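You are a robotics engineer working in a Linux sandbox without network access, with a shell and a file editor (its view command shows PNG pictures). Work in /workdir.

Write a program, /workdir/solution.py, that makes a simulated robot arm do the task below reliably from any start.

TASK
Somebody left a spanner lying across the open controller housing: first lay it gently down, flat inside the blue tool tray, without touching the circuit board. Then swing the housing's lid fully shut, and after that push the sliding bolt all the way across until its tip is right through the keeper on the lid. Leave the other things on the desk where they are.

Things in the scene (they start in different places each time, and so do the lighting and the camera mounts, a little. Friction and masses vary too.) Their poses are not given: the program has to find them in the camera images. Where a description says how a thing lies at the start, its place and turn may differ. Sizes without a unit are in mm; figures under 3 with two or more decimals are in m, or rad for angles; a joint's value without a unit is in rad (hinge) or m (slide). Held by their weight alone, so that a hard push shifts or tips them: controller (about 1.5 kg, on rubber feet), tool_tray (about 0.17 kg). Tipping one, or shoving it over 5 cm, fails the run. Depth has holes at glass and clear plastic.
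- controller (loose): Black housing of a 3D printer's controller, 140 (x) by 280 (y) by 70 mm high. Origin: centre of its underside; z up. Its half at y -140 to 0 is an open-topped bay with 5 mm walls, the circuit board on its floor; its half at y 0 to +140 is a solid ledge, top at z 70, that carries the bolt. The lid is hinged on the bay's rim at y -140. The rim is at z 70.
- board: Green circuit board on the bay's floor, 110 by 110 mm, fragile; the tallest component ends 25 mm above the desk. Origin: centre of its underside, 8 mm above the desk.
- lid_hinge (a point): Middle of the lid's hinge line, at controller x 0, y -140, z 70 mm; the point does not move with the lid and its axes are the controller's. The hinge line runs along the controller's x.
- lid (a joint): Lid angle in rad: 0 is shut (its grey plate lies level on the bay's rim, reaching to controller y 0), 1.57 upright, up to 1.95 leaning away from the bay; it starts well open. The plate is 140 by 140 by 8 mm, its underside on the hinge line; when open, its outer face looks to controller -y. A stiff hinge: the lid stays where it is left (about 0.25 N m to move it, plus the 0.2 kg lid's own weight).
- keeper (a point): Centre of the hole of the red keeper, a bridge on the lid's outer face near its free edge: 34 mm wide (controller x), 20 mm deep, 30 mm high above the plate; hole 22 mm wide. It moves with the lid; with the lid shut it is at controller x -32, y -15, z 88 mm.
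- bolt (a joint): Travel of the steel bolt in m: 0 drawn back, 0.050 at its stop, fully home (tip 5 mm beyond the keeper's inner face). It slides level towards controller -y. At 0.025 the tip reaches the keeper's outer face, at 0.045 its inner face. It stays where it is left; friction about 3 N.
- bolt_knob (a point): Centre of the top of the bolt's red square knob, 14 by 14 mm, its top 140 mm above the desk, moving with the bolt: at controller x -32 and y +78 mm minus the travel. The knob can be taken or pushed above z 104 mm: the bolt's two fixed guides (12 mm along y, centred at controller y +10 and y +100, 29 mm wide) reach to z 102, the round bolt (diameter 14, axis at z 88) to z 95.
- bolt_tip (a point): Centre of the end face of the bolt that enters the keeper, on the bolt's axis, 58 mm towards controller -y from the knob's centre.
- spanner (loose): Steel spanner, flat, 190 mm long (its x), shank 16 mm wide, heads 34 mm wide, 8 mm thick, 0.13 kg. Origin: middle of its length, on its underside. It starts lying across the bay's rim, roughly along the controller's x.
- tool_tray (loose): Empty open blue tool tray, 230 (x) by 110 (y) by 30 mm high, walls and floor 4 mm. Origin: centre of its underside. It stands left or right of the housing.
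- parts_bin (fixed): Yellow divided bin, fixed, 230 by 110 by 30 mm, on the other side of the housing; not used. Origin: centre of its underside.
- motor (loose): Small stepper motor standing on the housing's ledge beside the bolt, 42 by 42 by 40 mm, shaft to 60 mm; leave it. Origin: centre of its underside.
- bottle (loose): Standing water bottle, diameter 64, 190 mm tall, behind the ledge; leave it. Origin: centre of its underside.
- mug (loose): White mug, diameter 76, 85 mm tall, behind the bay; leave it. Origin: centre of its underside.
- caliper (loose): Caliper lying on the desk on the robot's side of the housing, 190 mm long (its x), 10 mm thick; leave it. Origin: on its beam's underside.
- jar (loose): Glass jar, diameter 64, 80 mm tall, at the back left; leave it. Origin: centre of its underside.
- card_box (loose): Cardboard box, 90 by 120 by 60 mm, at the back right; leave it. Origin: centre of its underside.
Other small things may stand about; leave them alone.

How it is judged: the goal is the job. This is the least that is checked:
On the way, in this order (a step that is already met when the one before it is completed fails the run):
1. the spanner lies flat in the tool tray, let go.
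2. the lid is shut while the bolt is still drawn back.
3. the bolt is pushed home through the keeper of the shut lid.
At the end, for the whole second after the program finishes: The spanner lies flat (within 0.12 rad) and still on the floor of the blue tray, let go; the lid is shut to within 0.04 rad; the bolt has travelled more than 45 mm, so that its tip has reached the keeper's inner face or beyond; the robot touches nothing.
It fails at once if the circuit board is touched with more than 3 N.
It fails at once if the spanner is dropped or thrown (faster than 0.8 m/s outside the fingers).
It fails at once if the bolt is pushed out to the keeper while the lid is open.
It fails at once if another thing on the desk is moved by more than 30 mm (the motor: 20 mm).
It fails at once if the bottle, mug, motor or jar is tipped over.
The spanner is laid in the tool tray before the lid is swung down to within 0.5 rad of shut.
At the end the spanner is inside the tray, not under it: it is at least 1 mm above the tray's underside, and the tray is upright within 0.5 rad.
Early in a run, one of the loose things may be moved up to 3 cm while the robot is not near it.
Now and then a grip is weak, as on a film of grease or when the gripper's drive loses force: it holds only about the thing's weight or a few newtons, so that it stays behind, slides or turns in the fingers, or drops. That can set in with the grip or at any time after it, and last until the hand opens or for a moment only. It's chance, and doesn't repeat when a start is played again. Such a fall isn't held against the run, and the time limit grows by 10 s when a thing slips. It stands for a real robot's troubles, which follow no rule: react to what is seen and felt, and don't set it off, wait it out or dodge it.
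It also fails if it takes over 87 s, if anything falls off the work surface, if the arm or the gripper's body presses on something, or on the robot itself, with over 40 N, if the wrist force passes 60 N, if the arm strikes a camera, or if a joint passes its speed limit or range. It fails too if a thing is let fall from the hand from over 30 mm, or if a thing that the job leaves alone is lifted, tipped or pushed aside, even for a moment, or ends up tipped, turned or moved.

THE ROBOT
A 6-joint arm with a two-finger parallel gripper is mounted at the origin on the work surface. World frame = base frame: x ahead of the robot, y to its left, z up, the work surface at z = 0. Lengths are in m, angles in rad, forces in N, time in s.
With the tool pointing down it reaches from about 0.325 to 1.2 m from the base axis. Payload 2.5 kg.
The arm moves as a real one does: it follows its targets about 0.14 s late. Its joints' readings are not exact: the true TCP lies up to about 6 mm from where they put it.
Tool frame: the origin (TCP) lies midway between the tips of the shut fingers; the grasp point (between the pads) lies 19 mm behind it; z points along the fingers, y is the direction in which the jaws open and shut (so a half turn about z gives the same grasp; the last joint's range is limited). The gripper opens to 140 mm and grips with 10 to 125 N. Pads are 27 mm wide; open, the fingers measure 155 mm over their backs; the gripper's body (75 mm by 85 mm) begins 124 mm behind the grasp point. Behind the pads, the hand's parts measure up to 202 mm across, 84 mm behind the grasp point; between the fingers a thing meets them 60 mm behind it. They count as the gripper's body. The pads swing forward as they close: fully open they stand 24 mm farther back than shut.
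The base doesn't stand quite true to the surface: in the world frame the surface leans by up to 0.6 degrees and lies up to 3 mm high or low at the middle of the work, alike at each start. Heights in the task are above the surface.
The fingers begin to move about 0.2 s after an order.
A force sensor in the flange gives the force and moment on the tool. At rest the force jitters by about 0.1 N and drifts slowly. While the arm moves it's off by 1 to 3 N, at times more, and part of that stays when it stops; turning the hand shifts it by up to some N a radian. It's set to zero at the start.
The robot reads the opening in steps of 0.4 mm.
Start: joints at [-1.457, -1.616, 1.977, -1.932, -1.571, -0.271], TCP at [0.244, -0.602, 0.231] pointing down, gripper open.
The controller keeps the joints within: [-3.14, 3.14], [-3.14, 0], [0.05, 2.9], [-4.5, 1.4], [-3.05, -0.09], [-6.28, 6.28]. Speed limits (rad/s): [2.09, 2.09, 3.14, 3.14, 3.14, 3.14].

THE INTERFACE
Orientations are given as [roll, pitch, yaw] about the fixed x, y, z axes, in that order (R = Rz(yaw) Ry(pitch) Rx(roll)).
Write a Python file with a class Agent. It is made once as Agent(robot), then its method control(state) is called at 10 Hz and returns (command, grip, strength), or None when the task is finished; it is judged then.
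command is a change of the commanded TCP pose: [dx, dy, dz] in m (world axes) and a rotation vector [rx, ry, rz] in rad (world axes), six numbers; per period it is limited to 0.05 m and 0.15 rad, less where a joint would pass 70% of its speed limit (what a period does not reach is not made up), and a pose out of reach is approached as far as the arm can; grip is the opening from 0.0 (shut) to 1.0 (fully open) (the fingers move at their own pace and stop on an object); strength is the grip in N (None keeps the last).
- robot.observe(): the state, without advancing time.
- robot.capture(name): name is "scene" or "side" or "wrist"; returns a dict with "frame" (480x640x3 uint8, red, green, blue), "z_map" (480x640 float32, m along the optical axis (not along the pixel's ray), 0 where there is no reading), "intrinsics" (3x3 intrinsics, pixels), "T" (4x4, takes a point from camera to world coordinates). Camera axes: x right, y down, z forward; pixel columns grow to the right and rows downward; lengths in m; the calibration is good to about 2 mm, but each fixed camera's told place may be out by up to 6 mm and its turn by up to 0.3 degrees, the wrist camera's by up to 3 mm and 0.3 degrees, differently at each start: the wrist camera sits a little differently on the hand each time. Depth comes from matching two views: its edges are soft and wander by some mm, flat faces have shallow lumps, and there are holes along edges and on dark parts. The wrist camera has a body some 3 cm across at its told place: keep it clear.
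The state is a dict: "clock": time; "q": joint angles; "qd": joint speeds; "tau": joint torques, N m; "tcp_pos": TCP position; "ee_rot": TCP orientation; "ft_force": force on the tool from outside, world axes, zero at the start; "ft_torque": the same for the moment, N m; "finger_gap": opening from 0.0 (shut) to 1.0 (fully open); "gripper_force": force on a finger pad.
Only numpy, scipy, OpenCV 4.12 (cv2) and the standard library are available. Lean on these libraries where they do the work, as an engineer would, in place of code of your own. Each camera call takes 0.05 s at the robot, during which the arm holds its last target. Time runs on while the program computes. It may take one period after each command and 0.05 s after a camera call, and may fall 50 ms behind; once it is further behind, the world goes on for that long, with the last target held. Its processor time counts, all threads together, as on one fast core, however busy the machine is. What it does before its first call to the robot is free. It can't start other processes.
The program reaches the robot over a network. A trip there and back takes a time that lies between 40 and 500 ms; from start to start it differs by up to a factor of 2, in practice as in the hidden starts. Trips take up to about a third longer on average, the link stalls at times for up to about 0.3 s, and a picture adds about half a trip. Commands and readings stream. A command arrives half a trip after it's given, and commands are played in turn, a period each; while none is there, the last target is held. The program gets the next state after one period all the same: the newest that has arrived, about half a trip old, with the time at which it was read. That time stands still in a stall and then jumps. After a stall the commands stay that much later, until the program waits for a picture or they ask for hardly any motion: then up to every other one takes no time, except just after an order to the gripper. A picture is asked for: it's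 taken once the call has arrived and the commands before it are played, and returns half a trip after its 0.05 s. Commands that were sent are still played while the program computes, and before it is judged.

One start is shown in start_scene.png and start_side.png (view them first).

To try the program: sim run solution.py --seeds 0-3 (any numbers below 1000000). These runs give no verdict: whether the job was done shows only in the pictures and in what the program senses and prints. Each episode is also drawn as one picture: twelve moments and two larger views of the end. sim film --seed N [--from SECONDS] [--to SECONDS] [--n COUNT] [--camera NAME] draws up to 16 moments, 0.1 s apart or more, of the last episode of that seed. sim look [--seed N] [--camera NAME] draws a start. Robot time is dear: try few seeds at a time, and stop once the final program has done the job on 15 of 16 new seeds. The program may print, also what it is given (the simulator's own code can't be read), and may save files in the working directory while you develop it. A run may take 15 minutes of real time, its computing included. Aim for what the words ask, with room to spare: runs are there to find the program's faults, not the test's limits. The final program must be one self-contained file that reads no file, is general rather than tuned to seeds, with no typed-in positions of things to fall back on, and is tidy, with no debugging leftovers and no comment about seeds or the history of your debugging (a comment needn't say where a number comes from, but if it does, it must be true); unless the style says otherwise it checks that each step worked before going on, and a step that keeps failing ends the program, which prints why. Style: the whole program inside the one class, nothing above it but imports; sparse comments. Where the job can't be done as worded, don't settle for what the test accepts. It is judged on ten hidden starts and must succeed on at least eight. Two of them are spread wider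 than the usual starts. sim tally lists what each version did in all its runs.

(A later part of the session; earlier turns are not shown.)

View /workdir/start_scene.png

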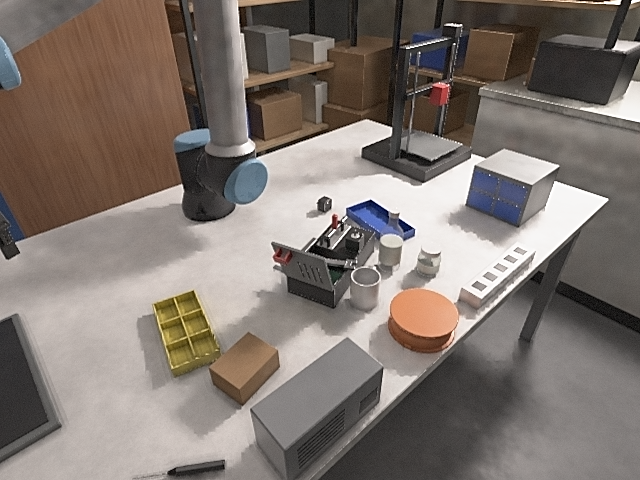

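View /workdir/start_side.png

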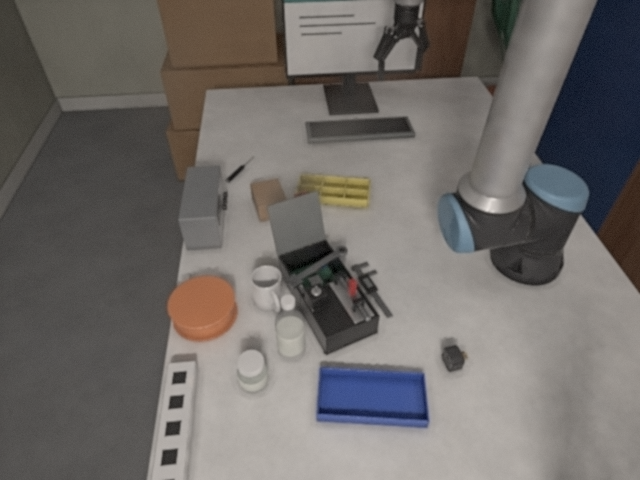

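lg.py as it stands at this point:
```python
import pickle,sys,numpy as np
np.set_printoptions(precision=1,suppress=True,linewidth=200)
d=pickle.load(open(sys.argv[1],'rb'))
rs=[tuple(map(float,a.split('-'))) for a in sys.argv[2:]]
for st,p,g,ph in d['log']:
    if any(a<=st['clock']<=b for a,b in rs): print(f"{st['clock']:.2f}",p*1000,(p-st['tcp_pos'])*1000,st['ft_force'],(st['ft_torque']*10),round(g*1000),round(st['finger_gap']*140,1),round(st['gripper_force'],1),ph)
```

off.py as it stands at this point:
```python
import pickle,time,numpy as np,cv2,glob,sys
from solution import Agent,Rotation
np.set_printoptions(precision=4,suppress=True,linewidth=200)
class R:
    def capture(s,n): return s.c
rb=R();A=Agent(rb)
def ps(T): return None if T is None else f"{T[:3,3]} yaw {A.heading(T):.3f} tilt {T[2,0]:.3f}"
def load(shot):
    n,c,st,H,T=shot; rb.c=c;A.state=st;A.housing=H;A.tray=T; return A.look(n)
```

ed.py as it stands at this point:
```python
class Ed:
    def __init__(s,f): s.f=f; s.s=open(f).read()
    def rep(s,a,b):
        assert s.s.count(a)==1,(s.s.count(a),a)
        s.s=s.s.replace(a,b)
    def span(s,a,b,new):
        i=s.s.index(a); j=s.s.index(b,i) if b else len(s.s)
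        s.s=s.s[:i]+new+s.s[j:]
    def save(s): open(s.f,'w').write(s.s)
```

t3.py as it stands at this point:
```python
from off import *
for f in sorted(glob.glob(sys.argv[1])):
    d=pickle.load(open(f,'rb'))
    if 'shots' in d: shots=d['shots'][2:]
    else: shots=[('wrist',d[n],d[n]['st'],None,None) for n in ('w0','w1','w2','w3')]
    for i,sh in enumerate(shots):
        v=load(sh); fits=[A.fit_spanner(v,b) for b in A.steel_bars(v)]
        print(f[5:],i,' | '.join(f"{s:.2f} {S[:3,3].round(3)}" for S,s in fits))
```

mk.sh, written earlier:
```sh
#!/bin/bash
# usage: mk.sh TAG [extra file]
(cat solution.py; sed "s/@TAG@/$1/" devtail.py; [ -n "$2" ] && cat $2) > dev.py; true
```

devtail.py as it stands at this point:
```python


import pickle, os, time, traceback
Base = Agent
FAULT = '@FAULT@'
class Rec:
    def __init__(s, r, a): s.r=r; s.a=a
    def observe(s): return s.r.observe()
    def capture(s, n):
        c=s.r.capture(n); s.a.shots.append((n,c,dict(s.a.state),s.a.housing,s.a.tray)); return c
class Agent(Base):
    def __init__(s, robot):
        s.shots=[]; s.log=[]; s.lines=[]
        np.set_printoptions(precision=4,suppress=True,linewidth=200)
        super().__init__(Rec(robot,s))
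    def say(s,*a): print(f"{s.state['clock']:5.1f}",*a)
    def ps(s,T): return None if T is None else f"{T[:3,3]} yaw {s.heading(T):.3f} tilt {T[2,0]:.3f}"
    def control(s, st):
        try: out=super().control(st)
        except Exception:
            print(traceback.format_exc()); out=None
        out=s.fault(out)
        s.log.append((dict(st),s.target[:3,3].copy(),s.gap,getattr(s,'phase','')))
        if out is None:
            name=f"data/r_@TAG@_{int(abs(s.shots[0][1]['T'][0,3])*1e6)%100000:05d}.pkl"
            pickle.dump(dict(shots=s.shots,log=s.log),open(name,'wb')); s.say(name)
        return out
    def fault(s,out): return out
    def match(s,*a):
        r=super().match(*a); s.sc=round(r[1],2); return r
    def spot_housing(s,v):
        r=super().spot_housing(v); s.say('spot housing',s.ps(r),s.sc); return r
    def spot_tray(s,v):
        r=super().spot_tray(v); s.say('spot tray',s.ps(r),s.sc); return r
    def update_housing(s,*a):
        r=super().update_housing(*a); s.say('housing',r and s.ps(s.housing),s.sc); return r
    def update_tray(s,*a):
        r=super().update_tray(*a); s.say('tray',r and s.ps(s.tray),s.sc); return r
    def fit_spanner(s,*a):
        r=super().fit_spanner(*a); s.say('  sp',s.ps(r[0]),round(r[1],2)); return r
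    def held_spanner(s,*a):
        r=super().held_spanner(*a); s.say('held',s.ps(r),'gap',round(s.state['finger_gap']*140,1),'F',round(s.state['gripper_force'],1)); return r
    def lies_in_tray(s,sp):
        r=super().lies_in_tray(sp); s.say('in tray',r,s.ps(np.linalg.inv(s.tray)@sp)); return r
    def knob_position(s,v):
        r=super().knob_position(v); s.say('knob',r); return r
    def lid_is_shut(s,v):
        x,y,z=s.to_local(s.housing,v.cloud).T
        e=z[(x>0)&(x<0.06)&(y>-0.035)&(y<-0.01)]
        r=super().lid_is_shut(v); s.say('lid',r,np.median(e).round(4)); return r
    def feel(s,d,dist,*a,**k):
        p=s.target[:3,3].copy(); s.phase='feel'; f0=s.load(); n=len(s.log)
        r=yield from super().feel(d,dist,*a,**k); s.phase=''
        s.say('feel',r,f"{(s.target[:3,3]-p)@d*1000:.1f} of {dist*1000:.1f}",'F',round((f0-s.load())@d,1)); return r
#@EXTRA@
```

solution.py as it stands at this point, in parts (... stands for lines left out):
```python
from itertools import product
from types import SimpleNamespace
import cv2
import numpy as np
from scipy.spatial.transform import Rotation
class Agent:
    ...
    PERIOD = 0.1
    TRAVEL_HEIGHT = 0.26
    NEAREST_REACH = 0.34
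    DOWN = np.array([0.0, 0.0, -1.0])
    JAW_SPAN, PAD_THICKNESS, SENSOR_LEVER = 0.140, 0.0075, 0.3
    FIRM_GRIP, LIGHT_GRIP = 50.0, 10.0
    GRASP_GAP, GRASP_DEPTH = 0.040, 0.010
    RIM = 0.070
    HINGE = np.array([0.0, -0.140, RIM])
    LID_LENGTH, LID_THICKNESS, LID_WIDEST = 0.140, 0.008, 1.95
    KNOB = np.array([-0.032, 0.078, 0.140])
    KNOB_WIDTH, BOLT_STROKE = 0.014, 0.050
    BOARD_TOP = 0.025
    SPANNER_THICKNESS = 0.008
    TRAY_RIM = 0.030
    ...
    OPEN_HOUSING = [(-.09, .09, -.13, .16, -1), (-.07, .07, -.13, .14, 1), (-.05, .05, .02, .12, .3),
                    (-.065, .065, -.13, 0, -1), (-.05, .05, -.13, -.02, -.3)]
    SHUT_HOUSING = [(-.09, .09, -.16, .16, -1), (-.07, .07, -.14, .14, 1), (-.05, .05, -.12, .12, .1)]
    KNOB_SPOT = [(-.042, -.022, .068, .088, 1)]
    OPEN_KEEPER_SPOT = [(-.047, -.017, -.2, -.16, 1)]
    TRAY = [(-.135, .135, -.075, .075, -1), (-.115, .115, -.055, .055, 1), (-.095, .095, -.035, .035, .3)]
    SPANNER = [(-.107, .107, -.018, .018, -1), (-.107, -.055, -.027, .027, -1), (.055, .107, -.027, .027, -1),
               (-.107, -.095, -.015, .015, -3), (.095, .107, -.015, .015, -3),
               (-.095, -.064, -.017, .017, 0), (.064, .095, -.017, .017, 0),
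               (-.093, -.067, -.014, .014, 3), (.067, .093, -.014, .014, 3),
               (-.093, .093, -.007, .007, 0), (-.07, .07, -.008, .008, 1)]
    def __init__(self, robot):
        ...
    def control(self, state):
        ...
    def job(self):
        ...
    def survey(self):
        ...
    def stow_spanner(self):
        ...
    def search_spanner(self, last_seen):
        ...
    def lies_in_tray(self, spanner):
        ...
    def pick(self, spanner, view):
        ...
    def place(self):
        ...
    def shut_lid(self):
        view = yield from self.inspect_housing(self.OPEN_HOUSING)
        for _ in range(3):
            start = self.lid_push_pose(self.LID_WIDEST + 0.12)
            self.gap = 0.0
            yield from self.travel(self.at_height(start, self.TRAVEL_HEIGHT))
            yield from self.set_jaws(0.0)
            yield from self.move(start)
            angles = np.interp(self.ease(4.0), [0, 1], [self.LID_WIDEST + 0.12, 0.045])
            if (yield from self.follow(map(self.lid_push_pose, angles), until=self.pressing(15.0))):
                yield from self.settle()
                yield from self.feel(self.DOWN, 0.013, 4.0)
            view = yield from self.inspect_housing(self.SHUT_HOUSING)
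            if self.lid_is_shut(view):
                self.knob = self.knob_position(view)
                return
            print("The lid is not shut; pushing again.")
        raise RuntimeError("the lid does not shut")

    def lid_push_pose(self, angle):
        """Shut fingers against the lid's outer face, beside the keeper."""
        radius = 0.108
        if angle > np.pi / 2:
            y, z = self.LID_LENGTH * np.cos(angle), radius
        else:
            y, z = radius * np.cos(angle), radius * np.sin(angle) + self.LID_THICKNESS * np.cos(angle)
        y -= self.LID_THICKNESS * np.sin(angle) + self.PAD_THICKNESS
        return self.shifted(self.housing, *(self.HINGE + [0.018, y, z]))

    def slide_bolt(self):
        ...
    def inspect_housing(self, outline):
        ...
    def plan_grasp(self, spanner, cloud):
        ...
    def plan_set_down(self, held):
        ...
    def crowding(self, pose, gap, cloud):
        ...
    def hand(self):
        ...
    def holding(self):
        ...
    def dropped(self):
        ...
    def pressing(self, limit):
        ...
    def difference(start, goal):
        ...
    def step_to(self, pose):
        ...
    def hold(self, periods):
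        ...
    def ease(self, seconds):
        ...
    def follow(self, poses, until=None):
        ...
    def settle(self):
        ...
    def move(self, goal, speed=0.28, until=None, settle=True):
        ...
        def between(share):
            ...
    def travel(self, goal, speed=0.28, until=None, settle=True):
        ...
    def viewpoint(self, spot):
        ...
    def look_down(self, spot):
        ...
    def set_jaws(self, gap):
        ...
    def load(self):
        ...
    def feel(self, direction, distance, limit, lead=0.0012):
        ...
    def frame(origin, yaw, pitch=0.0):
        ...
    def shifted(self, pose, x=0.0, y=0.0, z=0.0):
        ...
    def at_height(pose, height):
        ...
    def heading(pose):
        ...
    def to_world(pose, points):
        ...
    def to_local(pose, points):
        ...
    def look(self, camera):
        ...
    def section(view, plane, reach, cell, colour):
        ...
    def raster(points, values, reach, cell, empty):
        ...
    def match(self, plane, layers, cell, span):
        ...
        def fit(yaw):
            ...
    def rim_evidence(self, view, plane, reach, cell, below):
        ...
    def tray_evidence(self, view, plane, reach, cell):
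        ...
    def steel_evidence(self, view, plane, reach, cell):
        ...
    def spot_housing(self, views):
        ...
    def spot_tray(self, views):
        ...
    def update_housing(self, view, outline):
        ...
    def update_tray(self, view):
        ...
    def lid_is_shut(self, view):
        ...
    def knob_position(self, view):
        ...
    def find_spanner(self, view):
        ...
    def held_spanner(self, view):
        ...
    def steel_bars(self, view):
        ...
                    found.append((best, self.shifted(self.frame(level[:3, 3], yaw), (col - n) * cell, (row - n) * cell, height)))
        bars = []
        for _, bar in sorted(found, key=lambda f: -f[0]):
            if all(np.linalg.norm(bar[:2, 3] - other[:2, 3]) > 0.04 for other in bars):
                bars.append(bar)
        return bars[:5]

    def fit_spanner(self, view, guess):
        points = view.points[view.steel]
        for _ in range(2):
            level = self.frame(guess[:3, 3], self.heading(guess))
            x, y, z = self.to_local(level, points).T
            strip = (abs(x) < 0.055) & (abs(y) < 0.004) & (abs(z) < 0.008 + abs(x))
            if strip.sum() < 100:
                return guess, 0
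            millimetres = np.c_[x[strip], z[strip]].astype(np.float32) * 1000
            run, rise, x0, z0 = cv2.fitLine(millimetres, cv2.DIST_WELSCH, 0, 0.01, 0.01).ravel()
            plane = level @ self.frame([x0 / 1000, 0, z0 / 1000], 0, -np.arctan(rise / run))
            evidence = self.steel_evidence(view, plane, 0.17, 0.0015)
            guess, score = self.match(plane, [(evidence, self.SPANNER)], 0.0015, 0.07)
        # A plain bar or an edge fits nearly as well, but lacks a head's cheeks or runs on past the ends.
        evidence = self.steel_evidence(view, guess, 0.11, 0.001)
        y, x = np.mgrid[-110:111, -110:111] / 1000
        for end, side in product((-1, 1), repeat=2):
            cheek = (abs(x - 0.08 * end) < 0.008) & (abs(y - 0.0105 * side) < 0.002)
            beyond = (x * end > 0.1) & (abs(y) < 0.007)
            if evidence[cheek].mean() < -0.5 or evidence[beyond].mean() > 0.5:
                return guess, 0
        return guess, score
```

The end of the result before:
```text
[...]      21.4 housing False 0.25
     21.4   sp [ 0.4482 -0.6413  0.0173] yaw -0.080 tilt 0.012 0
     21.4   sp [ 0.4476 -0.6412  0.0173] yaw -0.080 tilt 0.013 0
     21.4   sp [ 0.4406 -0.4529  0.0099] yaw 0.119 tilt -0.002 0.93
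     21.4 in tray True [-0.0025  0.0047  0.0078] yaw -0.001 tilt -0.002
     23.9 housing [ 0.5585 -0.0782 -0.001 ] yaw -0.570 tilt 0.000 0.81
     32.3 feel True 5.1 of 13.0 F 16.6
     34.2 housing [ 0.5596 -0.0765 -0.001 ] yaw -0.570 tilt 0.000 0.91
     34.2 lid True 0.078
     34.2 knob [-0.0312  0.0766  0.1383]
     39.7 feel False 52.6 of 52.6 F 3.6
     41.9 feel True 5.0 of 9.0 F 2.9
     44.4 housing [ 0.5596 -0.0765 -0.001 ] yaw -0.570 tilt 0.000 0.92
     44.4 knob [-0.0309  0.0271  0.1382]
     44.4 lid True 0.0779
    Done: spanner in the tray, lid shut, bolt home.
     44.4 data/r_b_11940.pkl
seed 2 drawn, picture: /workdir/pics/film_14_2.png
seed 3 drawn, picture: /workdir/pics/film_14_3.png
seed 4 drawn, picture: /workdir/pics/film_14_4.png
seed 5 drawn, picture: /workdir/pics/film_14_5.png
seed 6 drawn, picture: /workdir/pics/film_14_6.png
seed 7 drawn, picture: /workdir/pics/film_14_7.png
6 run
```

```bash
cd /workdir; python3 lg.py data/r_b_36756.pkl 25.8-28.6; echo; python3 lg.py data/r_b_33543.pkl 26.2-28.6; echo;  python3 lg.py data/r_b_19045.pkl 33-37.6; sim film --seed 2 --from 26 --to 29 --n 8 --camera scene
```

```text
25.82 [ 506.1 -150.3  238.7] [  0.1  -0.1 -21.2] [-0.1  2.9 -0.4] [-0.4  0.1 -0.1] 0 0.0 0.0 
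25.92 [ 506.1 -150.3  217.4] [ -0.1   0.  -42.1] [0.4 2.4 0.7] [-0.3  0.  -0.1] 0 0.0 0.0 
26.02 [ 506.1 -150.3  196.2] [ -0.3   0.2 -58.8] [-0.3  2.4  2.2] [-0.3 -0.  -0. ] 0 0.0 0.0 
26.11 [ 506.1 -150.3  180.6] [ -0.4   0.3 -63.3] [-0.6  1.7  1.9] [-0.3  0.1 -0.1] 0 0.0 0.0 
26.21 [ 506.1 -150.3  174.9] [ -0.4   0.3 -50.7] [-0.4  3.1  0.8] [-0.3  0.2 -0.1] 0 0.0 0.0 
26.31 [ 506.1 -150.3  174.9] [ -0.2   0.2 -30.3] [-1.  2. -1.] [-0.2  0.2 -0.1] 0 0.0 0.0 
26.42 [ 506.1 -150.3  174.9] [  0.1  -0.  -12.1] [ 0.1  3.1 -1.1] [-0.3  0.2  0. ] 0 0.0 0.0 
26.52 [ 506.1 -150.3  174.9] [ 0.2 -0.1 -3.3] [-0.4  2.4 -1.4] [-0.2  0.2 -0.1] 0 0.0 0.0 
26.62 [ 506.1 -149.9  174.9] [ 0.2  0.3 -0.6] [-0.7  1.9 -0.1] [-0.4  0.1 -0.1] 0 0.0 0.0 
26.71 [ 506.  -148.8  174.9] [ 0.   1.5 -0.1] [-0.8  2.   0.1] [-0.4  0.  -0.1] 0 0.0 0.0 
26.81 [ 506.  -147.   174.9] [-0.1  3.3 -0. ] [-1.2  1.8  0.7] [-0.3  0.1 -0. ] 0 0.0 0.0 
26.92 [ 505.9 -144.3  174.9] [-0.2  5.6 -0. ] [-1.   1.9  0.4] [-0.5  0.  -0.1] 0 0.0 0.0 
27.01 [ 505.8 -140.9  174.9] [-0.2  8.3 -0. ] [-0.7  2.3 -0. ] [-0.5  0.1 -0.2] 0 0.0 0.0 
27.11 [ 505.7 -136.8  174.9] [-0.3 10.8 -0. ] [-0.7  2.1 -0.2] [-0.4  0.  -0.2] 0 0.0 0.0 
27.21 [ 505.5 -131.8  174.9] [-0.4 13.5 -0. ] [-0.   2.3 -0.1] [-0.5  0.  -0.1] 0 0.0 0.0 
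27.31 [ 505.3 -126.1  174.9] [-0.5 16.2 -0. ] [-0.7  2.5  0.3] [-0.6  0.1 -0.1] 0 0.0 0.0 
27.41 [ 505.1 -119.6  174.9] [-0.6 18.8 -0. ] [-0.7  1.7  0.6] [-0.5  0.  -0.1] 0 0.0 0.0 
27.52 [ 504.9 -112.3  174.9] [-0.6 21.  -0. ] [-0.1  2.7 -0.2] [-0.5  0.1 -0.1] 0 0.0 0.0 
27.62 [ 504.7 -104.3  174.9] [-0.7 23.5 -0. ] [-0.8  2.1 -0.3] [-0.5  0.2 -0.1] 0 0.0 0.0 
27.71 [504.4 -95.7 174.9] [-0.8 26.4 -0. ] [-0.1  2.3  0.3] [-0.4  0.1 -0.1] 0 0.0 0.0 
27.81 [504.1 -86.5 174.9] [-0.9 28.7 -0. ] [-0.5  1.3 -0.2] [-0.5  0.  -0.1] 0 0.0 0.0 
27.91 [503.9 -78.5 175.2] [-0.9 29.   0.3] [-0.3  2.5  0.5] [-0.5  0.1 -0.1] 0 0.0 0.0 
28.01 [503.7 -70.7 175. ] [-1.  28.7 -0. ] [-1.5 -1.3  6.7] [-12.4   5.9   0.1] 0 -0.0 3.5 
28.11 [503.7 -70.7 180.7] [-1.1 20.5  4.8] [-9.4 -3.1 20.8] [-17.2  29.2   0.5] 0 -0.0 8.5 
28.22 [503.7 -70.7 196.3] [-1.1 11.7 19.7] [-12.1  -3.4  25.6] [-14.6  38.6   0.5] 0 -0.0 10.4 
28.31 [503.7 -70.7 217.5] [-0.9  4.7 40.6] [-5.8 -0.2 11.1] [-9.6 15.8  0.3] 0 -0.0 5.2 
28.36 [503.7 -70.7 238.8] [-0.4  2.3 61.2] [ 0.5  0.7 -2.1] [-7.6 -3.  -0. ] 0 -0.0 1.1 
28.51 [503.7 -70.7 254.3] [ 0.3  0.2 63.3] [ 0.   2.1 -2.1] [-1.4  0.1 -0.1] 0 -0.0 0.2 

26.24 [ 590.4 -308.6  218.4] [ -0.1   0.1 -39.3] [ 4.4 -1.6  1.2] [-0.5 -1.2  0.4] 0 0.0 0.0 
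26.33 [ 590.4 -308.6  197.6] [ -0.3   0.3 -52.3] [ 2.8 -1.9  0.7] [-0.5 -0.9  0.3] 0 0.0 0.0 
26.44 [ 590.4 -308.6  182.4] [ -0.4   0.3 -50.5] [ 3.7 -2.3  1.1] [-0.6 -1.1  0.4] 0 0.0 0.0 
26.54 [ 590.4 -308.6  176.8] [ -0.3   0.2 -36.1] [ 4.3 -2.1 -0.2] [-0.8 -1.4  0.4] 0 0.0 0.0 
26.64 [ 590.4 -308.6  176.8] [ -0.1   0.  -17.9] [ 4.5 -2.3 -0.9] [-0.9 -1.4  0.4] 0 0.0 0.0 
26.74 [ 590.4 -308.6  176.8] [ 0.2 -0.1 -5.9] [ 4.7 -1.6 -1.1] [-0.6 -1.1  0.4] 0 0.0 0.0 
26.83 [ 590.4 -308.6  176.8] [ 0.2 -0.2 -1.3] [ 4.3 -1.7 -0.6] [-0.6 -1.1  0.4] 0 0.0 0.0 
26.94 [ 590.5 -308.3  176.8] [ 0.2  0.3 -0.2] [ 4.2 -1.6 -0. ] [-0.5 -1.2  0.4] 0 0.0 0.0 
27.03 [ 590.8 -307.2  176.8] [ 0.4  1.4 -0. ] [ 4.  -1.5  0.2] [-0.7 -1.1  0.3] 0 0.0 0.0 
27.14 [ 591.2 -305.4  176.8] [ 0.8  3.1 -0. ] [ 4.  -1.4  0.6] [-0.8 -1.2  0.4] 0 0.0 0.0 
27.23 [ 591.9 -302.8  176.8] [1.3 5.1 0. ] [ 4.3 -1.7  0.7] [-0.8 -1.   0.4] 0 0.0 0.0 
27.33 [ 592.7 -299.5  176.8] [ 1.8  7.2 -0. ] [ 4.7 -1.8  0.4] [-0.9 -1.1  0.4] 0 0.0 0.0 
27.44 [ 593.8 -295.5  176.8] [2.3 9.1 0. ] [ 3.9 -2.4  0. ] [-0.9 -1.1  0.5] 0 0.0 0.0 
27.54 [ 595.  -290.7  176.8] [ 2.8 11.2 -0. ] [ 4.3 -2.4  0.3] [-0.9 -1.1  0.4] 0 0.0 0.0 
27.64 [ 596.4 -285.1  176.8] [ 3.4 13.2  0. ] [ 3.8 -2.6  0.1] [-0.9 -1.1  0.4] 0 0.0 0.0 
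27.74 [ 598.  -278.8  176.8] [ 3.9 15.3 -0. ] [ 4.2 -2.5 -0.1] [-1.1 -1.2  0.5] 0 0.0 0.0 
27.83 [ 599.8 -271.8  176.8] [ 4.5 17.8 -0. ] [ 4.5 -2.6  0.9] [-0.8 -1.2  0.4] 0 0.0 0.0 
27.93 [ 601.8 -264.1  176.8] [ 5.1 19.8 -0. ] [ 4.1 -2.5  1. ] [-1.1 -1.1  0.4] 0 0.0 0.0 
28.04 [ 603.9 -255.7  176.8] [ 5.4 21.2 -0. ] [ 3.7 -2.3 -0.4] [-0.9 -1.1  0.4] 0 0.0 0.0 
28.14 [ 606.2 -246.8  176.8] [ 5.8 23.  -0. ] [ 4.4 -2.1 -0.3] [-1.  -1.2  0.5] 0 0.0 0.0 
28.24 [ 608.2 -239.   177.1] [ 5.8 22.8  0.3] [ 4.1 -2.3  0.2] [-0.9 -1.2  0.5] 0 0.0 0.0 
28.33 [ 610.1 -231.5  177. ] [ 5.6 23.  -0.2] [ 0.3 -5.9  9. ] [-9.2 11.7  0.6] 0 -0.0 3.8 
28.44 [ 610.1 -231.5  182.5] [ 3.1 14.3  4.6] [-3.4 -3.6 16.1] [-5.5 25.6  0.8] 0 -0.0 6.6 
28.53 [ 610.1 -231.5  197.7] [ 1.2  7.3 19.4] [-2.1 -3.5 12.3] [-5.4 20.1  0.9] 0 -0.0 4.8 

33.04 [ 497.6 -169.2   87.6] [ -0.6   1.8 -10. ] [-8.4 -1.8  2.2] [ 2.   3.4 -2.4] 0 0.0 0.6 
33.14 [ 497.6 -169.1   86.6] [-0.4  1.1 -7.6] [-8.3 -1.7  1.3] [ 2.2  3.4 -2.3] 0 0.0 0.6 
33.24 [ 497.5 -169.1   86.3] [-0.2  0.7 -5.1] [-8.4 -2.   2.2] [ 1.9  3.4 -2.3] 0 0.0 0.6 
33.34 [ 497.5 -169.1   86.3] [-0.1  0.3 -2.9] [-8.2 -2.   1.9] [ 2.4  3.4 -2.2] 0 0.0 0.6 
33.44 [ 497.5 -169.1   86.3] [-0.1  0.1 -1.4] [-8.3 -2.1  1.8] [ 2.4  3.4 -2.2] 0 0.0 0.6 
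33.54 [ 497.5 -169.1   86.3] [-0.   0.  -0.5] [-7.8 -2.   1.9] [ 2.   3.3 -2.2] 0 0.0 0.6 feel
33.64 [ 497.5 -169.1   86.3] [-0.  -0.  -0.1] [-8.2 -1.9  1.9] [ 2.2  3.6 -2.2] 0 0.0 0.6 feel
33.73 [ 497.5 -169.1   86.3] [-0.  -0.1 -0. ] [-8.3 -2.2  1.9] [ 1.9  3.8 -2.4] 0 0.0 0.6 feel
33.84 [ 497.5 -169.1   85.9] [-0.  -0.  -0.4] [-8.3 -2.1  2.3] [ 2.2  4.  -2.4] 0 0.0 0.6 feel
33.94 [ 497.5 -169.1   85.5] [-0.  -0.  -0.8] [-8.3 -2.   2.3] [ 2.1  4.  -2.3] 0 0.0 0.6 feel
34.04 [ 497.5 -169.1   85.1] [-0.  -0.1 -1.2] [-8.  -1.8  2.3] [ 2.1  3.9 -2.3] 0 0.0 0.6 feel
34.14 [ 497.5 -169.1   85. ] [-0.  -0.1 -1.2] [-8.2 -2.   2.1] [ 1.7  3.7 -2.3] 0 0.0 0.6 feel
34.24 [ 497.5 -169.1   84.6] [-0.  -0.  -1.2] [-8.1 -2.   1.4] [ 1.9  3.4 -2.2] 0 0.0 0.6 feel
34.34 [ 497.5 -169.1   84.3] [-0.  -0.  -1.2] [-8.  -1.7  1.5] [ 2.4  3.5 -2.3] 0 0.0 0.6 feel
34.43 [ 497.5 -169.1   84. ] [-0.  -0.  -1.2] [-7.8 -1.7  1.6] [ 2.   3.1 -2.2] 0 0.0 0.6 feel
34.54 [ 497.5 -169.1   83.7] [-0.  -0.  -1.2] [-7.7 -1.9  1.8] [ 1.9  3.3 -2.2] 0 0.0 0.6 feel
34.64 [ 497.5 -169.1   83.4] [-0.  -0.  -1.2] [-7.9 -1.8  1.8] [ 2.   3.3 -2.3] 0 0.0 0.6 feel
34.74 [ 497.5 -169.1   83.1] [-0.1 -0.  -1.2] [-8.2 -1.5  1.9] [ 2.   3.4 -2.4] 0 0.0 0.6 feel
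34.84 [ 497.5 -169.1   82.7] [-0.  -0.  -1.2] [-8.4 -1.4  1.2] [ 2.7  3.7 -2.5] 0 0.0 0.6 feel
34.93 [ 497.5 -169.1   82.5] [-0.  -0.  -1.2] [-8.6 -1.7  1.1] [ 2.4  3.5 -2.5] 0 0.0 0.6 feel
35.03 [ 497.5 -169.1   82.2] [-0.  -0.  -1.2] [-8.9 -2.1  1.4] [ 2.3  3.5 -2.4] 0 0.0 0.6 feel
35.14 [ 497.5 -169.1   81.8] [-0.1 -0.  -1.2] [-8.4 -1.7  1.2] [ 2.3  3.5 -2.5] 0 0.0 0.6 feel
35.24 [ 497.5 -169.1   81.5] [-0.  -0.  -1.2] [-8.3 -1.4  1.5] [ 2.6  3.6 -2.4] 0 0.0 0.6 feel
35.34 [ 497.5 -169.1   81.2] [-0.  -0.  -1.2] [-8.6 -1.5  1.3] [ 2.6  3.6 -2.5] 0 0.0 0.6 feel
35.44 [ 497.5 -169.1   80.9] [-0.  -0.1 -1.2] [-8.1 -1.3  1.4] [ 2.5  3.4 -2.4] 0 0.0 0.6 feel
35.54 [ 497.5 -169.1   80.6] [-0.  -0.1 -1.2] [-8.7 -1.3  0.9] [ 2.3  3.4 -2.4] 0 0.0 0.6 feel
35.64 [ 497.5 -169.1   80.3] [-0.  -0.  -1.2] [-8.2 -1.9  1. ] [ 2.6  3.5 -2.4] 0 0.0 0.6 feel
35.74 [ 497.5 -169.1   80. ] [-0.  -0.  -1.2] [-8.4 -1.8  1.4] [ 2.3  3.3 -2.4] 0 0.0 0.6 feel
35.84 [ 497.5 -169.1   79.7] [-0.  -0.  -1.2] [-8.3 -2.1  1.5] [ 2.1  3.4 -2.3] 0 0.0 0.6 feel
35.94 [ 497.5 -169.1   79.4] [-0.  -0.  -1.2] [-8.2 -1.6  1.2] [ 2.7  3.5 -2.4] 0 0.0 0.6 feel
36.04 [ 497.5 -169.1   79.1] [-0.  -0.  -1.2] [-8.4 -1.4  1.2] [ 2.5  3.5 -2.5] 0 0.0 0.6 feel
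36.14 [ 497.5 -169.1   78.8] [-0.  -0.  -1.2] [-8.5 -1.4  1.5] [ 2.8  3.6 -2.5] 0 0.0 0.6 feel
36.24 [ 497.5 -169.1   78.5] [-0.  -0.  -1.2] [-8.4 -1.5  1.6] [ 2.5  3.4 -2.4] 0 0.0 0.6 feel
36.33 [ 497.5 -169.1   78.2] [-0.  -0.  -1.2] [-8.6 -1.3  1.1] [ 2.6  3.6 -2.5] 0 0.0 0.6 feel
36.44 [ 497.5 -169.1   77.8] [-0.  -0.  -1.2] [-8.4 -1.6  1.8] [ 2.4  3.4 -2.4] 0 0.0 0.6 feel
36.54 [ 497.5 -169.1   77.5] [-0.  -0.1 -1.2] [-8.5 -1.6  1.3] [ 2.6  3.5 -2.3] 0 0.0 0.6 feel
36.64 [ 497.5 -169.1   77.2] [-0.  -0.  -1.2] [-7.8 -2.2  1.5] [ 2.2  3.2 -2.2] 0 0.0 0.6 feel
36.74 [ 497.5 -169.1   76.9] [-0.  -0.1 -1.2] [-7.9 -1.6  1.4] [ 2.6  3.3 -2.1] 0 0.0 0.6 feel
36.84 [ 497.5 -169.1   76.6] [-0.  -0.  -1.2] [-8.  -1.9  1.3] [ 2.7  3.3 -2.2] 0 0.0 0.6 feel
36.94 [ 497.5 -169.1   76.3] [-0.  -0.1 -1.2] [-8.8 -1.7  1.6] [ 2.2  3.3 -2.3] 0 0.0 0.6 feel
37.04 [ 497.5 -169.1   76. ] [-0.  -0.  -1.2] [-8.1 -2.2  1.2] [ 2.5  3.3 -2.2] 0 0.0 0.6 feel
37.14 [ 497.5 -169.1   75.7] [-0.  -0.1 -1.2] [-8.5 -1.9  1.4] [ 2.5  3.4 -2.4] 0 0.0 0.6 feel
37.24 [ 497.5 -169.1   75.4] [-0.  -0.  -1.2] [-8.2 -1.9  0.9] [ 2.5  3.3 -2.2] 0 0.0 0.6 feel
37.34 [ 497.5 -169.1   76.4] [-0.1 -0.   0. ] [-10.6  -0.3   6.9] [ 8.8 11.8 -2. ] 0 0.0 3.6 feel
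37.44 [ 497.5 -169.1   81.9] [-0.1  0.   5.7] [-13.6   1.6  14.1] [16.1 23.3 -2.1] 0 0.0 7.1 
37.54 [ 497.5 -169.1   97.8] [-0.2  0.1 21.7] [-17.7   3.8  20.9] [24.  34.9 -2.3] 0 0.0 10.7 
picture: /workdir/pics/part_1_2.png
```

View /workdir/pics/part_1_2.png

```bash
cd /workdir; cat > t4.py <<'E'
from off import *
from scipy.spatial import cKDTree
err={'a_17310':1.1,'a_20478':1.2,'b_36756':-1.3,'b_35968':2.0,'b_33543':-.6,'b_23779':0,'b_19045':5.0,'b_11940':.2}
ref=None;ims=[]
for k,e in err.items():
    d=pickle.load(open(f'data/r_{k}.pkl','rb'))
    v=load(d['shots'][2]); z=rb.c['z_map']
    L=A.to_local(A.hand(),v.points)
    own=(z>0)&(L[...,2]>0)&(abs(L[...,0])<0.045)
    own=cv2.erode(cv2.morphologyEx(own.astype(np.uint8),cv2.MORPH_CLOSE,np.ones((3,3))),np.ones((11,11)))>0
    own&=z>0
    Q=L[own]
    if ref is None:
        ref=Q;tree=cKDTree(ref); _,nb=tree.query(ref,60); X=ref[nb]-ref[nb].mean(1,keepdims=True); N=np.linalg.svd(X,full_matrices=False)[2][:,2]
        ims=[rb.c['frame'][240:,:,::-1]]
        for j,(lo,hi) in enumerate(((-.02,.04),(-.1,.1),(0,.17))):
            im=cv2.applyColorMap(np.clip((L[...,j]-lo)/(hi-lo)*255,0,255).astype(np.uint8),cv2.COLORMAP_TURBO);im[~own]=0;ims.append(im[240:])
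    t=np.zeros(3);q=Q[::10]
    for it in range(20):
        dd,i=tree.query(q-t);m=dd<0.004;n=N[i[m]];r=((q[m]-t-ref[i[m]])*n).sum(1);t+=np.linalg.lstsq(n,r,rcond=None)[0]
    pads=Q[(Q[:,2]>0.035)&(Q[:,2]<0.08)&(abs(Q[:,0])<0.01)]
    tips=[np.percentile(Q[(Q[:,1]*s>0),2],0.1) for s in (1,-1)]
    print(k,e,t*1000,'pad y',np.median(pads[pads[:,1]>0,1])*1000,np.median(pads[pads[:,1]<0,1])*1000,np.array(tips)*1000, rb.c['intrinsics'][[0,0,1],[0,2,2]])
cv2.imwrite('m.png',cv2.resize(np.vstack([np.hstack(ims[:2]),np.hstack(ims[2:])]),None,fx=1.5,fy=1.5))
E
python3 t4.py
```

View /workdir/m.png

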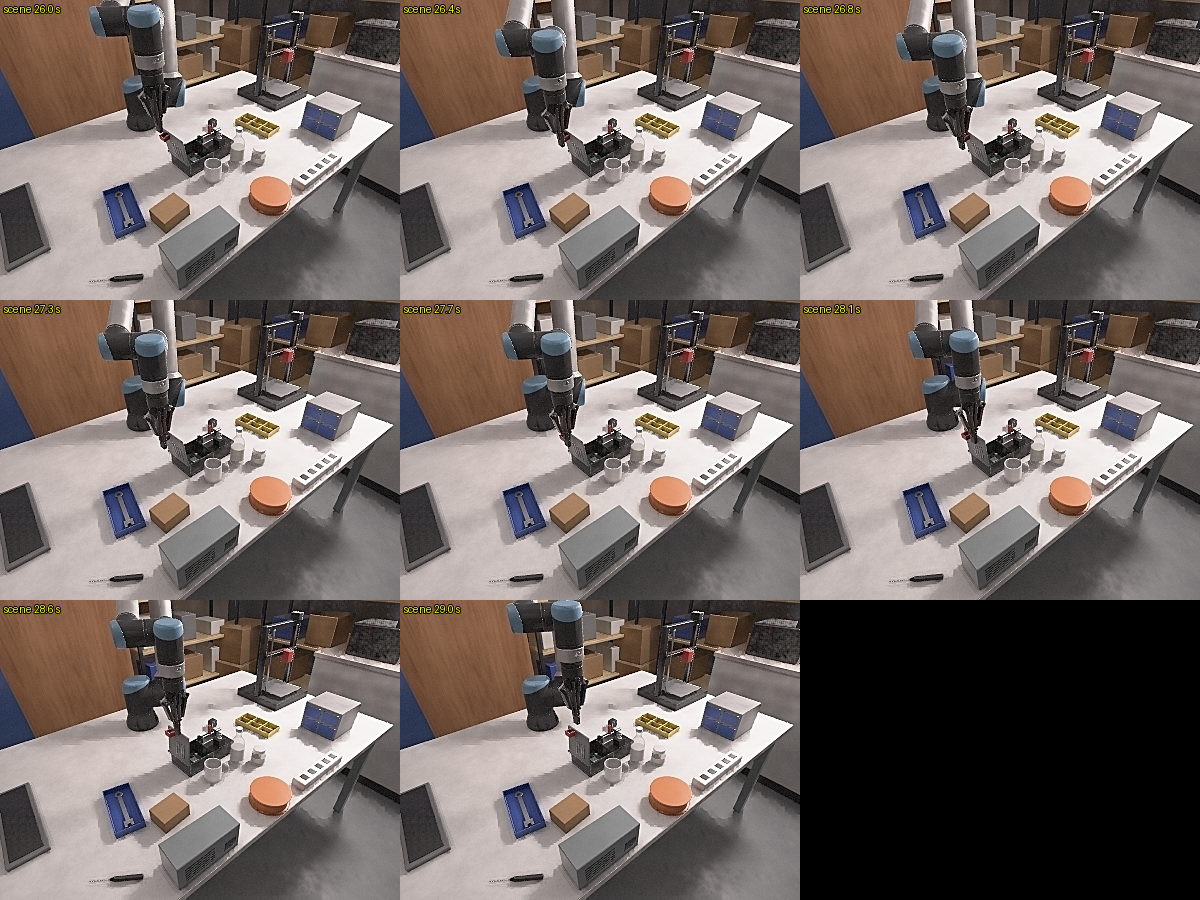

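```text
a_17310 1.1 [0. 0. 0.] pad y 69.13998807886651 -71.17252936851175 [32.9016 37.6862] [456.9095 324.2902 233.1112]
a_20478 1.2 [ 0.5172  3.1009 -0.1708] pad y 71.95892416790203 -67.84684568294084 [33.2424 39.3015] [456.9095 324.2902 233.1112]
b_36756 -1.3 [-0.5149  0.4362 -1.2587] pad y 69.4743939904831 -70.95694615274189 [31.4514 36.6364] [456.9095 324.2902 233.1112]
b_35968 2.0 [1.9654 0.9672 0.9623] pad y 70.01180888205538 -70.23045490788785 [33.8975 38.281 ] [456.9095 324.2902 233.1112]
b_33543 -0.6 [ 2.2167  1.1721 -1.3217] pad y 69.32583017017099 -70.10563381516897 [31.4745 36.7957] [456.9095 324.2902 233.1112]
b_23779 0 [ 3.5789  0.7283 -0.4245] pad y 68.93689623694922 -70.82062836794503 [32.1703 37.1716] [456.9095 324.2902 233.1112]
b_19045 5.0 [2.0986 0.0023 1.6777] pad y 68.46722223752495 -70.59352061210218 [35.0044 39.8482] [456.9095 324.2902 233.1112]
b_11940 0.2 [1.4981 2.0164 0.393 ] pad y 70.81865216546254 -69.21487152250413 [32.5699 40.0374] [456.9095 324.2902 233.1112]
```

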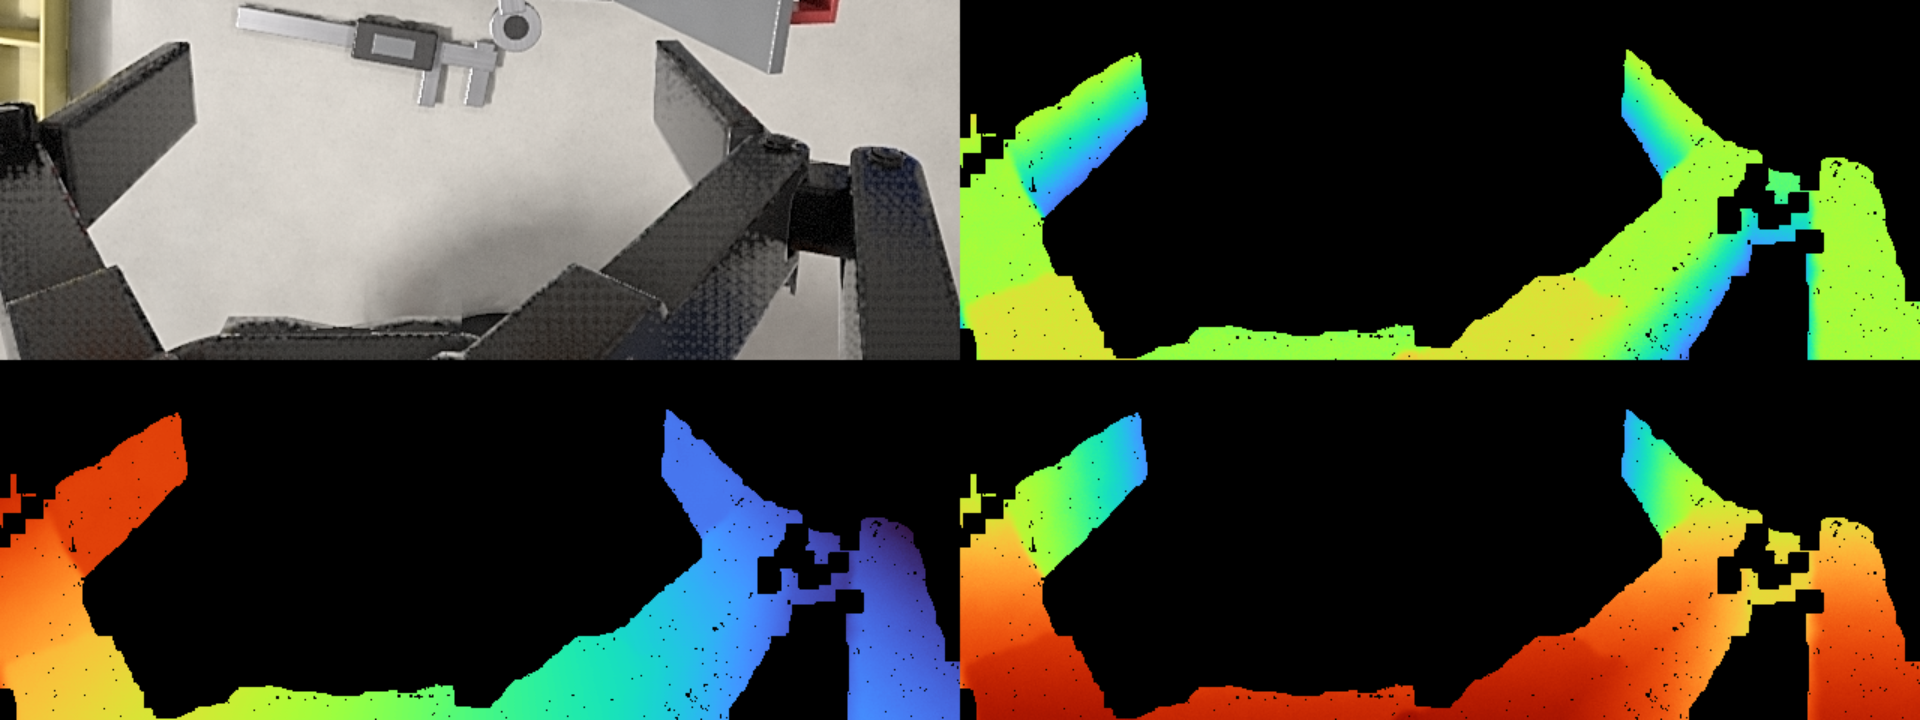

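```bash
cd /workdir; python3 - <<'E'
from ed import Ed
e=Ed('solution.py')
e.span('        """Shut fingers against',"        y -= self.LID_THICKNESS",'''        """Shut fingertips on the lid's outer face, beside the keeper and just below the free edge."""
        overlap = 0.018
        if angle > np.pi / 2:
            y, z = self.LID_LENGTH * np.cos(angle), self.LID_LENGTH * np.sin(angle) - overlap
        else:
            y, z = (self.LID_LENGTH - overlap) * np.array([np.cos(angle), np.sin(angle)])
        z += self.LID_THICKNESS * np.cos(angle)
''')
e.rep("self.feel(self.DOWN, 0.013, 4.0)","self.feel(self.DOWN, 0.016, 4.0)")
e.span("        bars = []\n","    def fit_spanner",'''        bars = []
        for _, bar in sorted(found, key=lambda f: np.linalg.norm(f[1][:2, 3] - level[:2, 3]) - f[0]):
            if not any((abs(self.to_local(other, bar[:3, 3])) < [0.09, 0.015, 0.03]).all() for other in bars):
                bars.append(bar)
        return bars[:7]

''')
e.save()
e=Ed('devtail.py')
e.rep("r=super().fit_spanner(*a); s.say('  sp',s.ps(r[0]),round(r[1],2)); return r","r=super().fit_spanner(*a)\n        if r[1]>0.3: s.say('  sp',s.ps(r[0]),round(r[1],2))\n        return r")
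e.save()
E
cat > x_drop.py <<'E'
    t0=None; done=False
    def place(s):
        if s.t0 is None:
            s.t0=len(s.log)
            s.k=np.random.default_rng(int(abs(s.shots[0][1]['T'][0,3])*1e6)).integers(@LO@,@HI@)
            s.say('will drop after',s.k)
        return (yield from super().place())
    def fault(s,out):
        if out is not None and s.t0 is not None and s.k<=len(s.log)-s.t0<s.k+2:
            s.say('DROP',s.state['tcp_pos']); return out[0],0.16,out[2]
        return out
    def shut_lid(s):
        s.say('SPANNER STOWED'); return; yield
    def slide_bolt(s):
        return; yield
    def plan_grasp(s,*a):
        g,gap=super().plan_grasp(*a); s.say('grasp',s.ps(g),gap,'in housing',s.to_local(s.housing,g[:3,3])); return g,gap
E
python3 t3.py 'data/r_b_35968*' | sed 's/0.00 \[[^]]*\]/-/g'
sed 's/@LO@/3/;s/@HI@/32/' x_drop.py > x.py; ./mk.sh c x.py; sim run dev.py --seeds 8-11
```

```text
r_b_35968.pkl 0 0.78 [ 0.536 -0.134  0.078] | - | - | - | - | - | 0.80 [ 0.537 -0.135  0.078]
r_b_35968.pkl 1 0.70 [ 0.538 -0.134  0.079] | 0.38 [ 0.57  -0.029  0.071] | 0.71 [ 0.539 -0.133  0.079] | 0.20 [ 0.633 -0.206  0.   ] | 0.31 [0.567 0.031 0.065] | - | -
r_b_35968.pkl 2 0.21 [ 0.633 -0.202  0.001] | 0.47 [ 0.539 -0.136  0.098] | - | 0.33 [0.56  0.033 0.071]
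r_b_35968.pkl 3 - | - | - | 0.37 [ 0.149 -0.72   0.016] | 0.35 [ 0.537 -0.723  0.018] | 0.20 [ 0.52  -0.316 -0.001] | 0.23 [ 0.531 -0.668  0.016]
r_b_35968.pkl 4 0.22 [ 0.488 -0.542 -0.001] | 0.92 [ 0.466 -0.401  0.012] | - | - | - | 0.36 [ 0.534 -0.724  0.018] | 0.35 [ 0.537 -0.723  0.017]
r_b_35968.pkl 5 0.52 [ 0.462 -0.402  0.011] | - | - | - | - | - | -
r_b_35968.pkl 6 0.58 [ 0.465 -0.401  0.011] | 0.36 [ 0.416 -0.208  0.012] | - | - | -
r_b_35968.pkl 7 0.66 [ 0.464 -0.401  0.011] | - | - | - | - | 0.64 [ 0.463 -0.401  0.011]
r_b_35968.pkl 8 0.66 [ 0.463 -0.401  0.011] | - | - | - | -
seed 8: ran (17.33 s, 1.26 s of it while the program computed)
  peaks (forces smoothed over 0.04 s; joint_speed as a share of its limit): {'wrist_N': 6.51, 'joint_speed': 0.43}
  printed:
      0.0 spot housing [0.525 0.085 0.   ] yaw 0.150 tilt 0.000 0.97
      0.0 spot tray [0.406 0.33  0.   ] yaw -0.061 tilt 0.000 0.51
      4.4 housing [ 0.525   0.085  -0.0031] yaw 0.150 tilt 0.000 0.72
      4.4   sp [0.528  0.024  0.0752] yaw 0.000 tilt -0.002 0.75
      4.4 in tray False [ 0.1403 -0.298   0.0752] yaw 0.061 tilt -0.002
      4.4 grasp [0.528  0.024  0.0652] yaw 0.000 tilt 0.000 0.04 in housing [-0.0062 -0.0607  0.0683]
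      6.3   sp [0.5275 0.0255 0.0762] yaw 0.000 tilt 0.003 0.66
     10.0 feel False 8.0 of 8.0 F 0.2
     11.6   sp [0.5279 0.0225 0.0961] yaw 0.030 tilt 0.002 0.45
     11.6 held [-0.     -0.0015  0.0115] yaw 0.030 tilt 0.002 gap 13.0 F 50.2
     11.6 will drop after 18
     13.6 DROP [0.4842 0.0972 0.2599]
     13.7 DROP [0.4708 0.1197 0.2599]
    The spanner slipped out of the hand; looking for it.
     15.6 tray [ 0.4199  0.3272 -0.0017] yaw -0.061 tilt 0.000 0.73
     15.6 housing False 0.33
     15.6   sp [0.3585 0.2629 0.0028] yaw -0.109 tilt -0.004 0.88
     15.6 in tray False [-0.0573 -0.0679  0.0045] yaw -0.048 tilt -0.004
    Stopped: there is no room for the fingers around the spanner
     15.6 data/r_c_51000.pkl
seed 9: ran (35.36 s, 1.66 s of it while the program computed)
  peaks (forces smoothed over 0.04 s; joint_speed as a share of its limit): {'wrist_N': 14.64, 'joint_speed': 0.39}
  printed:
      0.0 spot housing [ 0.555 -0.02   0.   ] yaw 0.130 tilt 0.000 0.89
      0.0 spot tray [ 0.472  0.384 -0.   ] yaw 0.099 tilt 0.000 0.74
      3.9 housing [ 0.5505 -0.0166  0.0005] yaw 0.130 tilt 0.000 0.71
      3.9   sp [ 0.559  -0.0802  0.0784] yaw 0.216 tilt 0.001 0.76
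      3.9 in tray False [ 0.0406 -0.4706  0.0784] yaw 0.116 tilt 0.001
      3.9 grasp [ 0.559  -0.0802  0.0684] yaw 0.216 tilt 0.000 0.04 in housing [ 0.0002 -0.0643  0.0679]
      5.8   sp [ 0.5591 -0.0802  0.0786] yaw 0.216 tilt 0.005 0.7
      9.8 feel False 8.0 of 8.0 F 0.5
     11.4   sp [ 0.5613 -0.0828  0.0982] yaw 0.236 tilt 0.003 0.46
     11.4 held [ 0.0017 -0.003   0.0102] yaw 0.020 tilt 0.003 gap 14.6 F 22.5
     11.4 will drop after 8
     12.4 DROP [ 0.5594 -0.0805  0.1958]
     12.5 DROP [ 0.5595 -0.0805  0.2196]
    The spanner slipped out of the hand; looking for it.
     14.3 tray False 0.17
     14.3 housing [ 0.5505 -0.0166  0.0006] yaw 0.130 tilt 0.000 0.7
     14.3   sp [ 0.5555 -0.085   0.0783] yaw 0.099 tilt 0.004 0.78
     14.3 in tray False [ 0.0366 -0.475   0.0783] yaw -0.001 tilt 0.004
     14.3 grasp [ 0.5555 -0.085   0.0683] yaw 0.099 tilt 0.000 0.04 in housing [-0.0039 -0.0685  0.0677]
     16.4   sp [ 0.5577 -0.0848  0.0786] yaw 0.099 tilt 0.004 0.73
     20.3 feel False 8.0 of 8.0 F -1.1
     21.9   sp [ 0.5581 -0.0878  0.0978] yaw 0.119 tilt 0.008 0.46
     21.9 held [ 0.0023 -0.003   0.0098] yaw 0.020 tilt 0.008 gap 12.6 F 50.0
     26.0   sp [0.4107 0.3746 0.2698] yaw 0.129 tilt 0.003 0.46
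     26.0 held [ 0.0031 -0.003   0.0099] yaw 0.030 tilt 0.003 gap 12.6 F 50.0
     26.0 tray [0.4905 0.3798 0.003 ] yaw 0.079 tilt 0.000 0.53
     31.3 feel True 6.6 of 14.0 F 14.5
     33.6 tray [0.4865 0.3795 0.0027] yaw 0.079 tilt 0.000 0.52
     33.6 housing False 0.27
     33.6   sp [0.4899 0.3796 0.0108] yaw 0.079 tilt 0.001 0.93
     33.6 in tray True [ 0.0034 -0.0002  0.008 ] yaw -0.001 tilt 0.001
     33.6 SPANNER STOWED
    Done: spanner in the tray, lid shut, bolt home.
     33.6 data/r_c_25122.pkl
seed 10: ran (26.04 s, 3.45 s of it while the program computed)
  peaks (forces smoothed over 0.04 s; joint_speed as a share of its limit): {'wrist_N': 5.87, 'joint_speed': 0.46}
  printed:
      0.0 spot housing [ 0.49  -0.135  0.   ] yaw -0.570 tilt 0.000 0.81
      0.0 spot tray [0.574 0.288 0.   ] yaw -0.201 tilt 0.000 0.5
      3.6 housing [ 0.4918 -0.1433 -0.0036] yaw -0.590 tilt 0.000 0.71
      3.6   sp [ 0.4479 -0.2066  0.0732] yaw -0.747 tilt -0.003 0.79
      3.6 in tray False [-0.0249 -0.5098  0.0732] yaw -0.546 tilt -0.003
      3.6 grasp [ 0.4479 -0.2066  0.0632] yaw -0.747 tilt 0.000 0.04 in housing [-0.0013 -0.077   0.0668]
      5.5   sp [ 0.4499 -0.2064  0.0741] yaw -0.747 tilt 0.000 0.69
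      9.6 feel False 8.0 of 8.0 F -0.5
     11.2   sp [ 0.4494 -0.208   0.0941] yaw -0.717 tilt -0.003 0.47
     11.2 held [ 0.0022 -0.      0.0114] yaw 0.030 tilt -0.003 gap 13.0 F 50.1
     11.2 will drop after 14
     12.9 DROP [ 0.4489 -0.1986  0.2598]
     13.0 DROP [ 0.4497 -0.1915  0.2599]
    The spanner slipped out of the hand; looking for it.
     15.2 tray [0.5852 0.2429 0.0001] yaw -0.161 tilt 0.000 0.45
     15.2 housing False 0.48
     17.3 tray False 0.11
     17.3 housing [ 0.4929 -0.1416 -0.0037] yaw -0.590 tilt 0.000 0.78
     20.1 tray [ 0.5835  0.2573 -0.0008] yaw -0.161 tilt 0.000 0.84
     20.1 housing False 0.33
     22.2 tray False 0.31
     22.2 housing [ 0.4929 -0.1416 -0.0036] yaw -0.590 tilt 0.000 0.75
     24.3 tray [ 0.5836  0.2451 -0.0013] yaw -0.161 tilt 0.000 0.46
     24.3 housing False 0.27
    Stopped: the spanner is nowhere to be seen
     24.3 data/r_c_20622.pkl
seed 11: ran (37.47 s, 2.68 s of it while the program computed)
  peaks (forces smoothed over 0.04 s; joint_speed as a share of its limit): {'wrist_N': 10.65, 'joint_speed': 0.36}
  printed:
      0.0 spot housing [ 0.65  -0.135  0.   ] yaw 0.550 tilt 0.000 0.85
      0.0 spot tray [0.55  0.402 0.   ] yaw -0.151 tilt 0.000 0.71
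      3.9 housing [ 0.6408 -0.143   0.0011] yaw 0.520 tilt 0.000 0.77
      3.9   sp [ 0.4764 -0.1478  0.0772] yaw -0.942 tilt 0.009 0.54
      3.9 in tray False [ 0.0098 -0.5546  0.0772] yaw -0.792 tilt 0.009
      3.9 grasp [ 0.4764 -0.1478  0.0672] yaw -0.942 tilt 0.000 0.04 in housing [-0.1451  0.0775  0.0662]
      7.6   sp [ 0.4717 -0.1439  0.0766] yaw -0.942 tilt -0.003 0.68
     11.6 feel False 8.0 of 8.0 F -0.3
     13.3   sp [ 0.4701 -0.1468  0.096 ] yaw -0.912 tilt 0.001 0.44
     13.3 held [-0.0044 -0.0045  0.0089] yaw 0.030 tilt 0.001 gap 12.6 F 50.0
     13.3 will drop after 9
     14.4 DROP [ 0.4768 -0.1481  0.2212]
     14.5 DROP [ 0.4767 -0.148   0.2402]
    The spanner slipped out of the hand; looking for it.
     16.4 tray False 0.09
     16.4 housing False 0.44
     16.4   sp [ 0.4586 -0.1385  0.0767] yaw -1.041 tilt 0.003 0.7
     16.4   sp [ 0.4595 -0.1381  0.0765] yaw -1.048 tilt 0.006 0.69
     16.4 in tray False [-0.0092 -0.5481  0.0767] yaw -0.890 tilt 0.003
     16.4 grasp [ 0.4586 -0.1385  0.0667] yaw -1.041 tilt 0.000 0.04 in housing [-0.1559  0.0945  0.0656]
     18.9   sp [ 0.4629 -0.1399  0.0765] yaw -1.041 tilt -0.002 0.76
     22.9 feel False 8.0 of 8.0 F 0.6
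     24.4   sp [ 0.4577 -0.143   0.0958] yaw -1.021 tilt -0.000 0.47
     24.4 held [ 0.0035 -0.003   0.0095] yaw 0.020 tilt -0.000 gap 12.6 F 50.2
     28.6   sp [0.4886 0.4081 0.2692] yaw -0.121 tilt -0.002 0.47
     28.6 held [ 0.0034 -0.003   0.0093] yaw 0.030 tilt -0.001 gap 12.6 F 50.2
     28.6 tray [0.5287 0.4214 0.0022] yaw -0.151 tilt 0.000 0.73
     33.4 feel True 5.5 of 14.0 F 10.4
     35.7 tray [0.5287 0.4214 0.0021] yaw -0.151 tilt 0.000 0.83
     35.7 housing False 0.0
     35.7   sp [0.529  0.4198 0.0098] yaw -0.147 tilt 0.003 0.92
     35.7 in tray True [ 0.0006 -0.0016  0.0077] yaw 0.004 tilt 0.003
     35.7 SPANNER STOWED
    Done: spanner in the tray, lid shut, bolt home.
     35.7 data/r_c_12193.pkl
seed 8 drawn, picture: /workdir/pics/film_18_8.png
seed 9 drawn, picture: /workdir/pics/film_18_9.png
seed 10 drawn, picture: /workdir/pics/film_18_10.png
seed 11 drawn, picture: /workdir/pics/film_18_11.png
4 run
```

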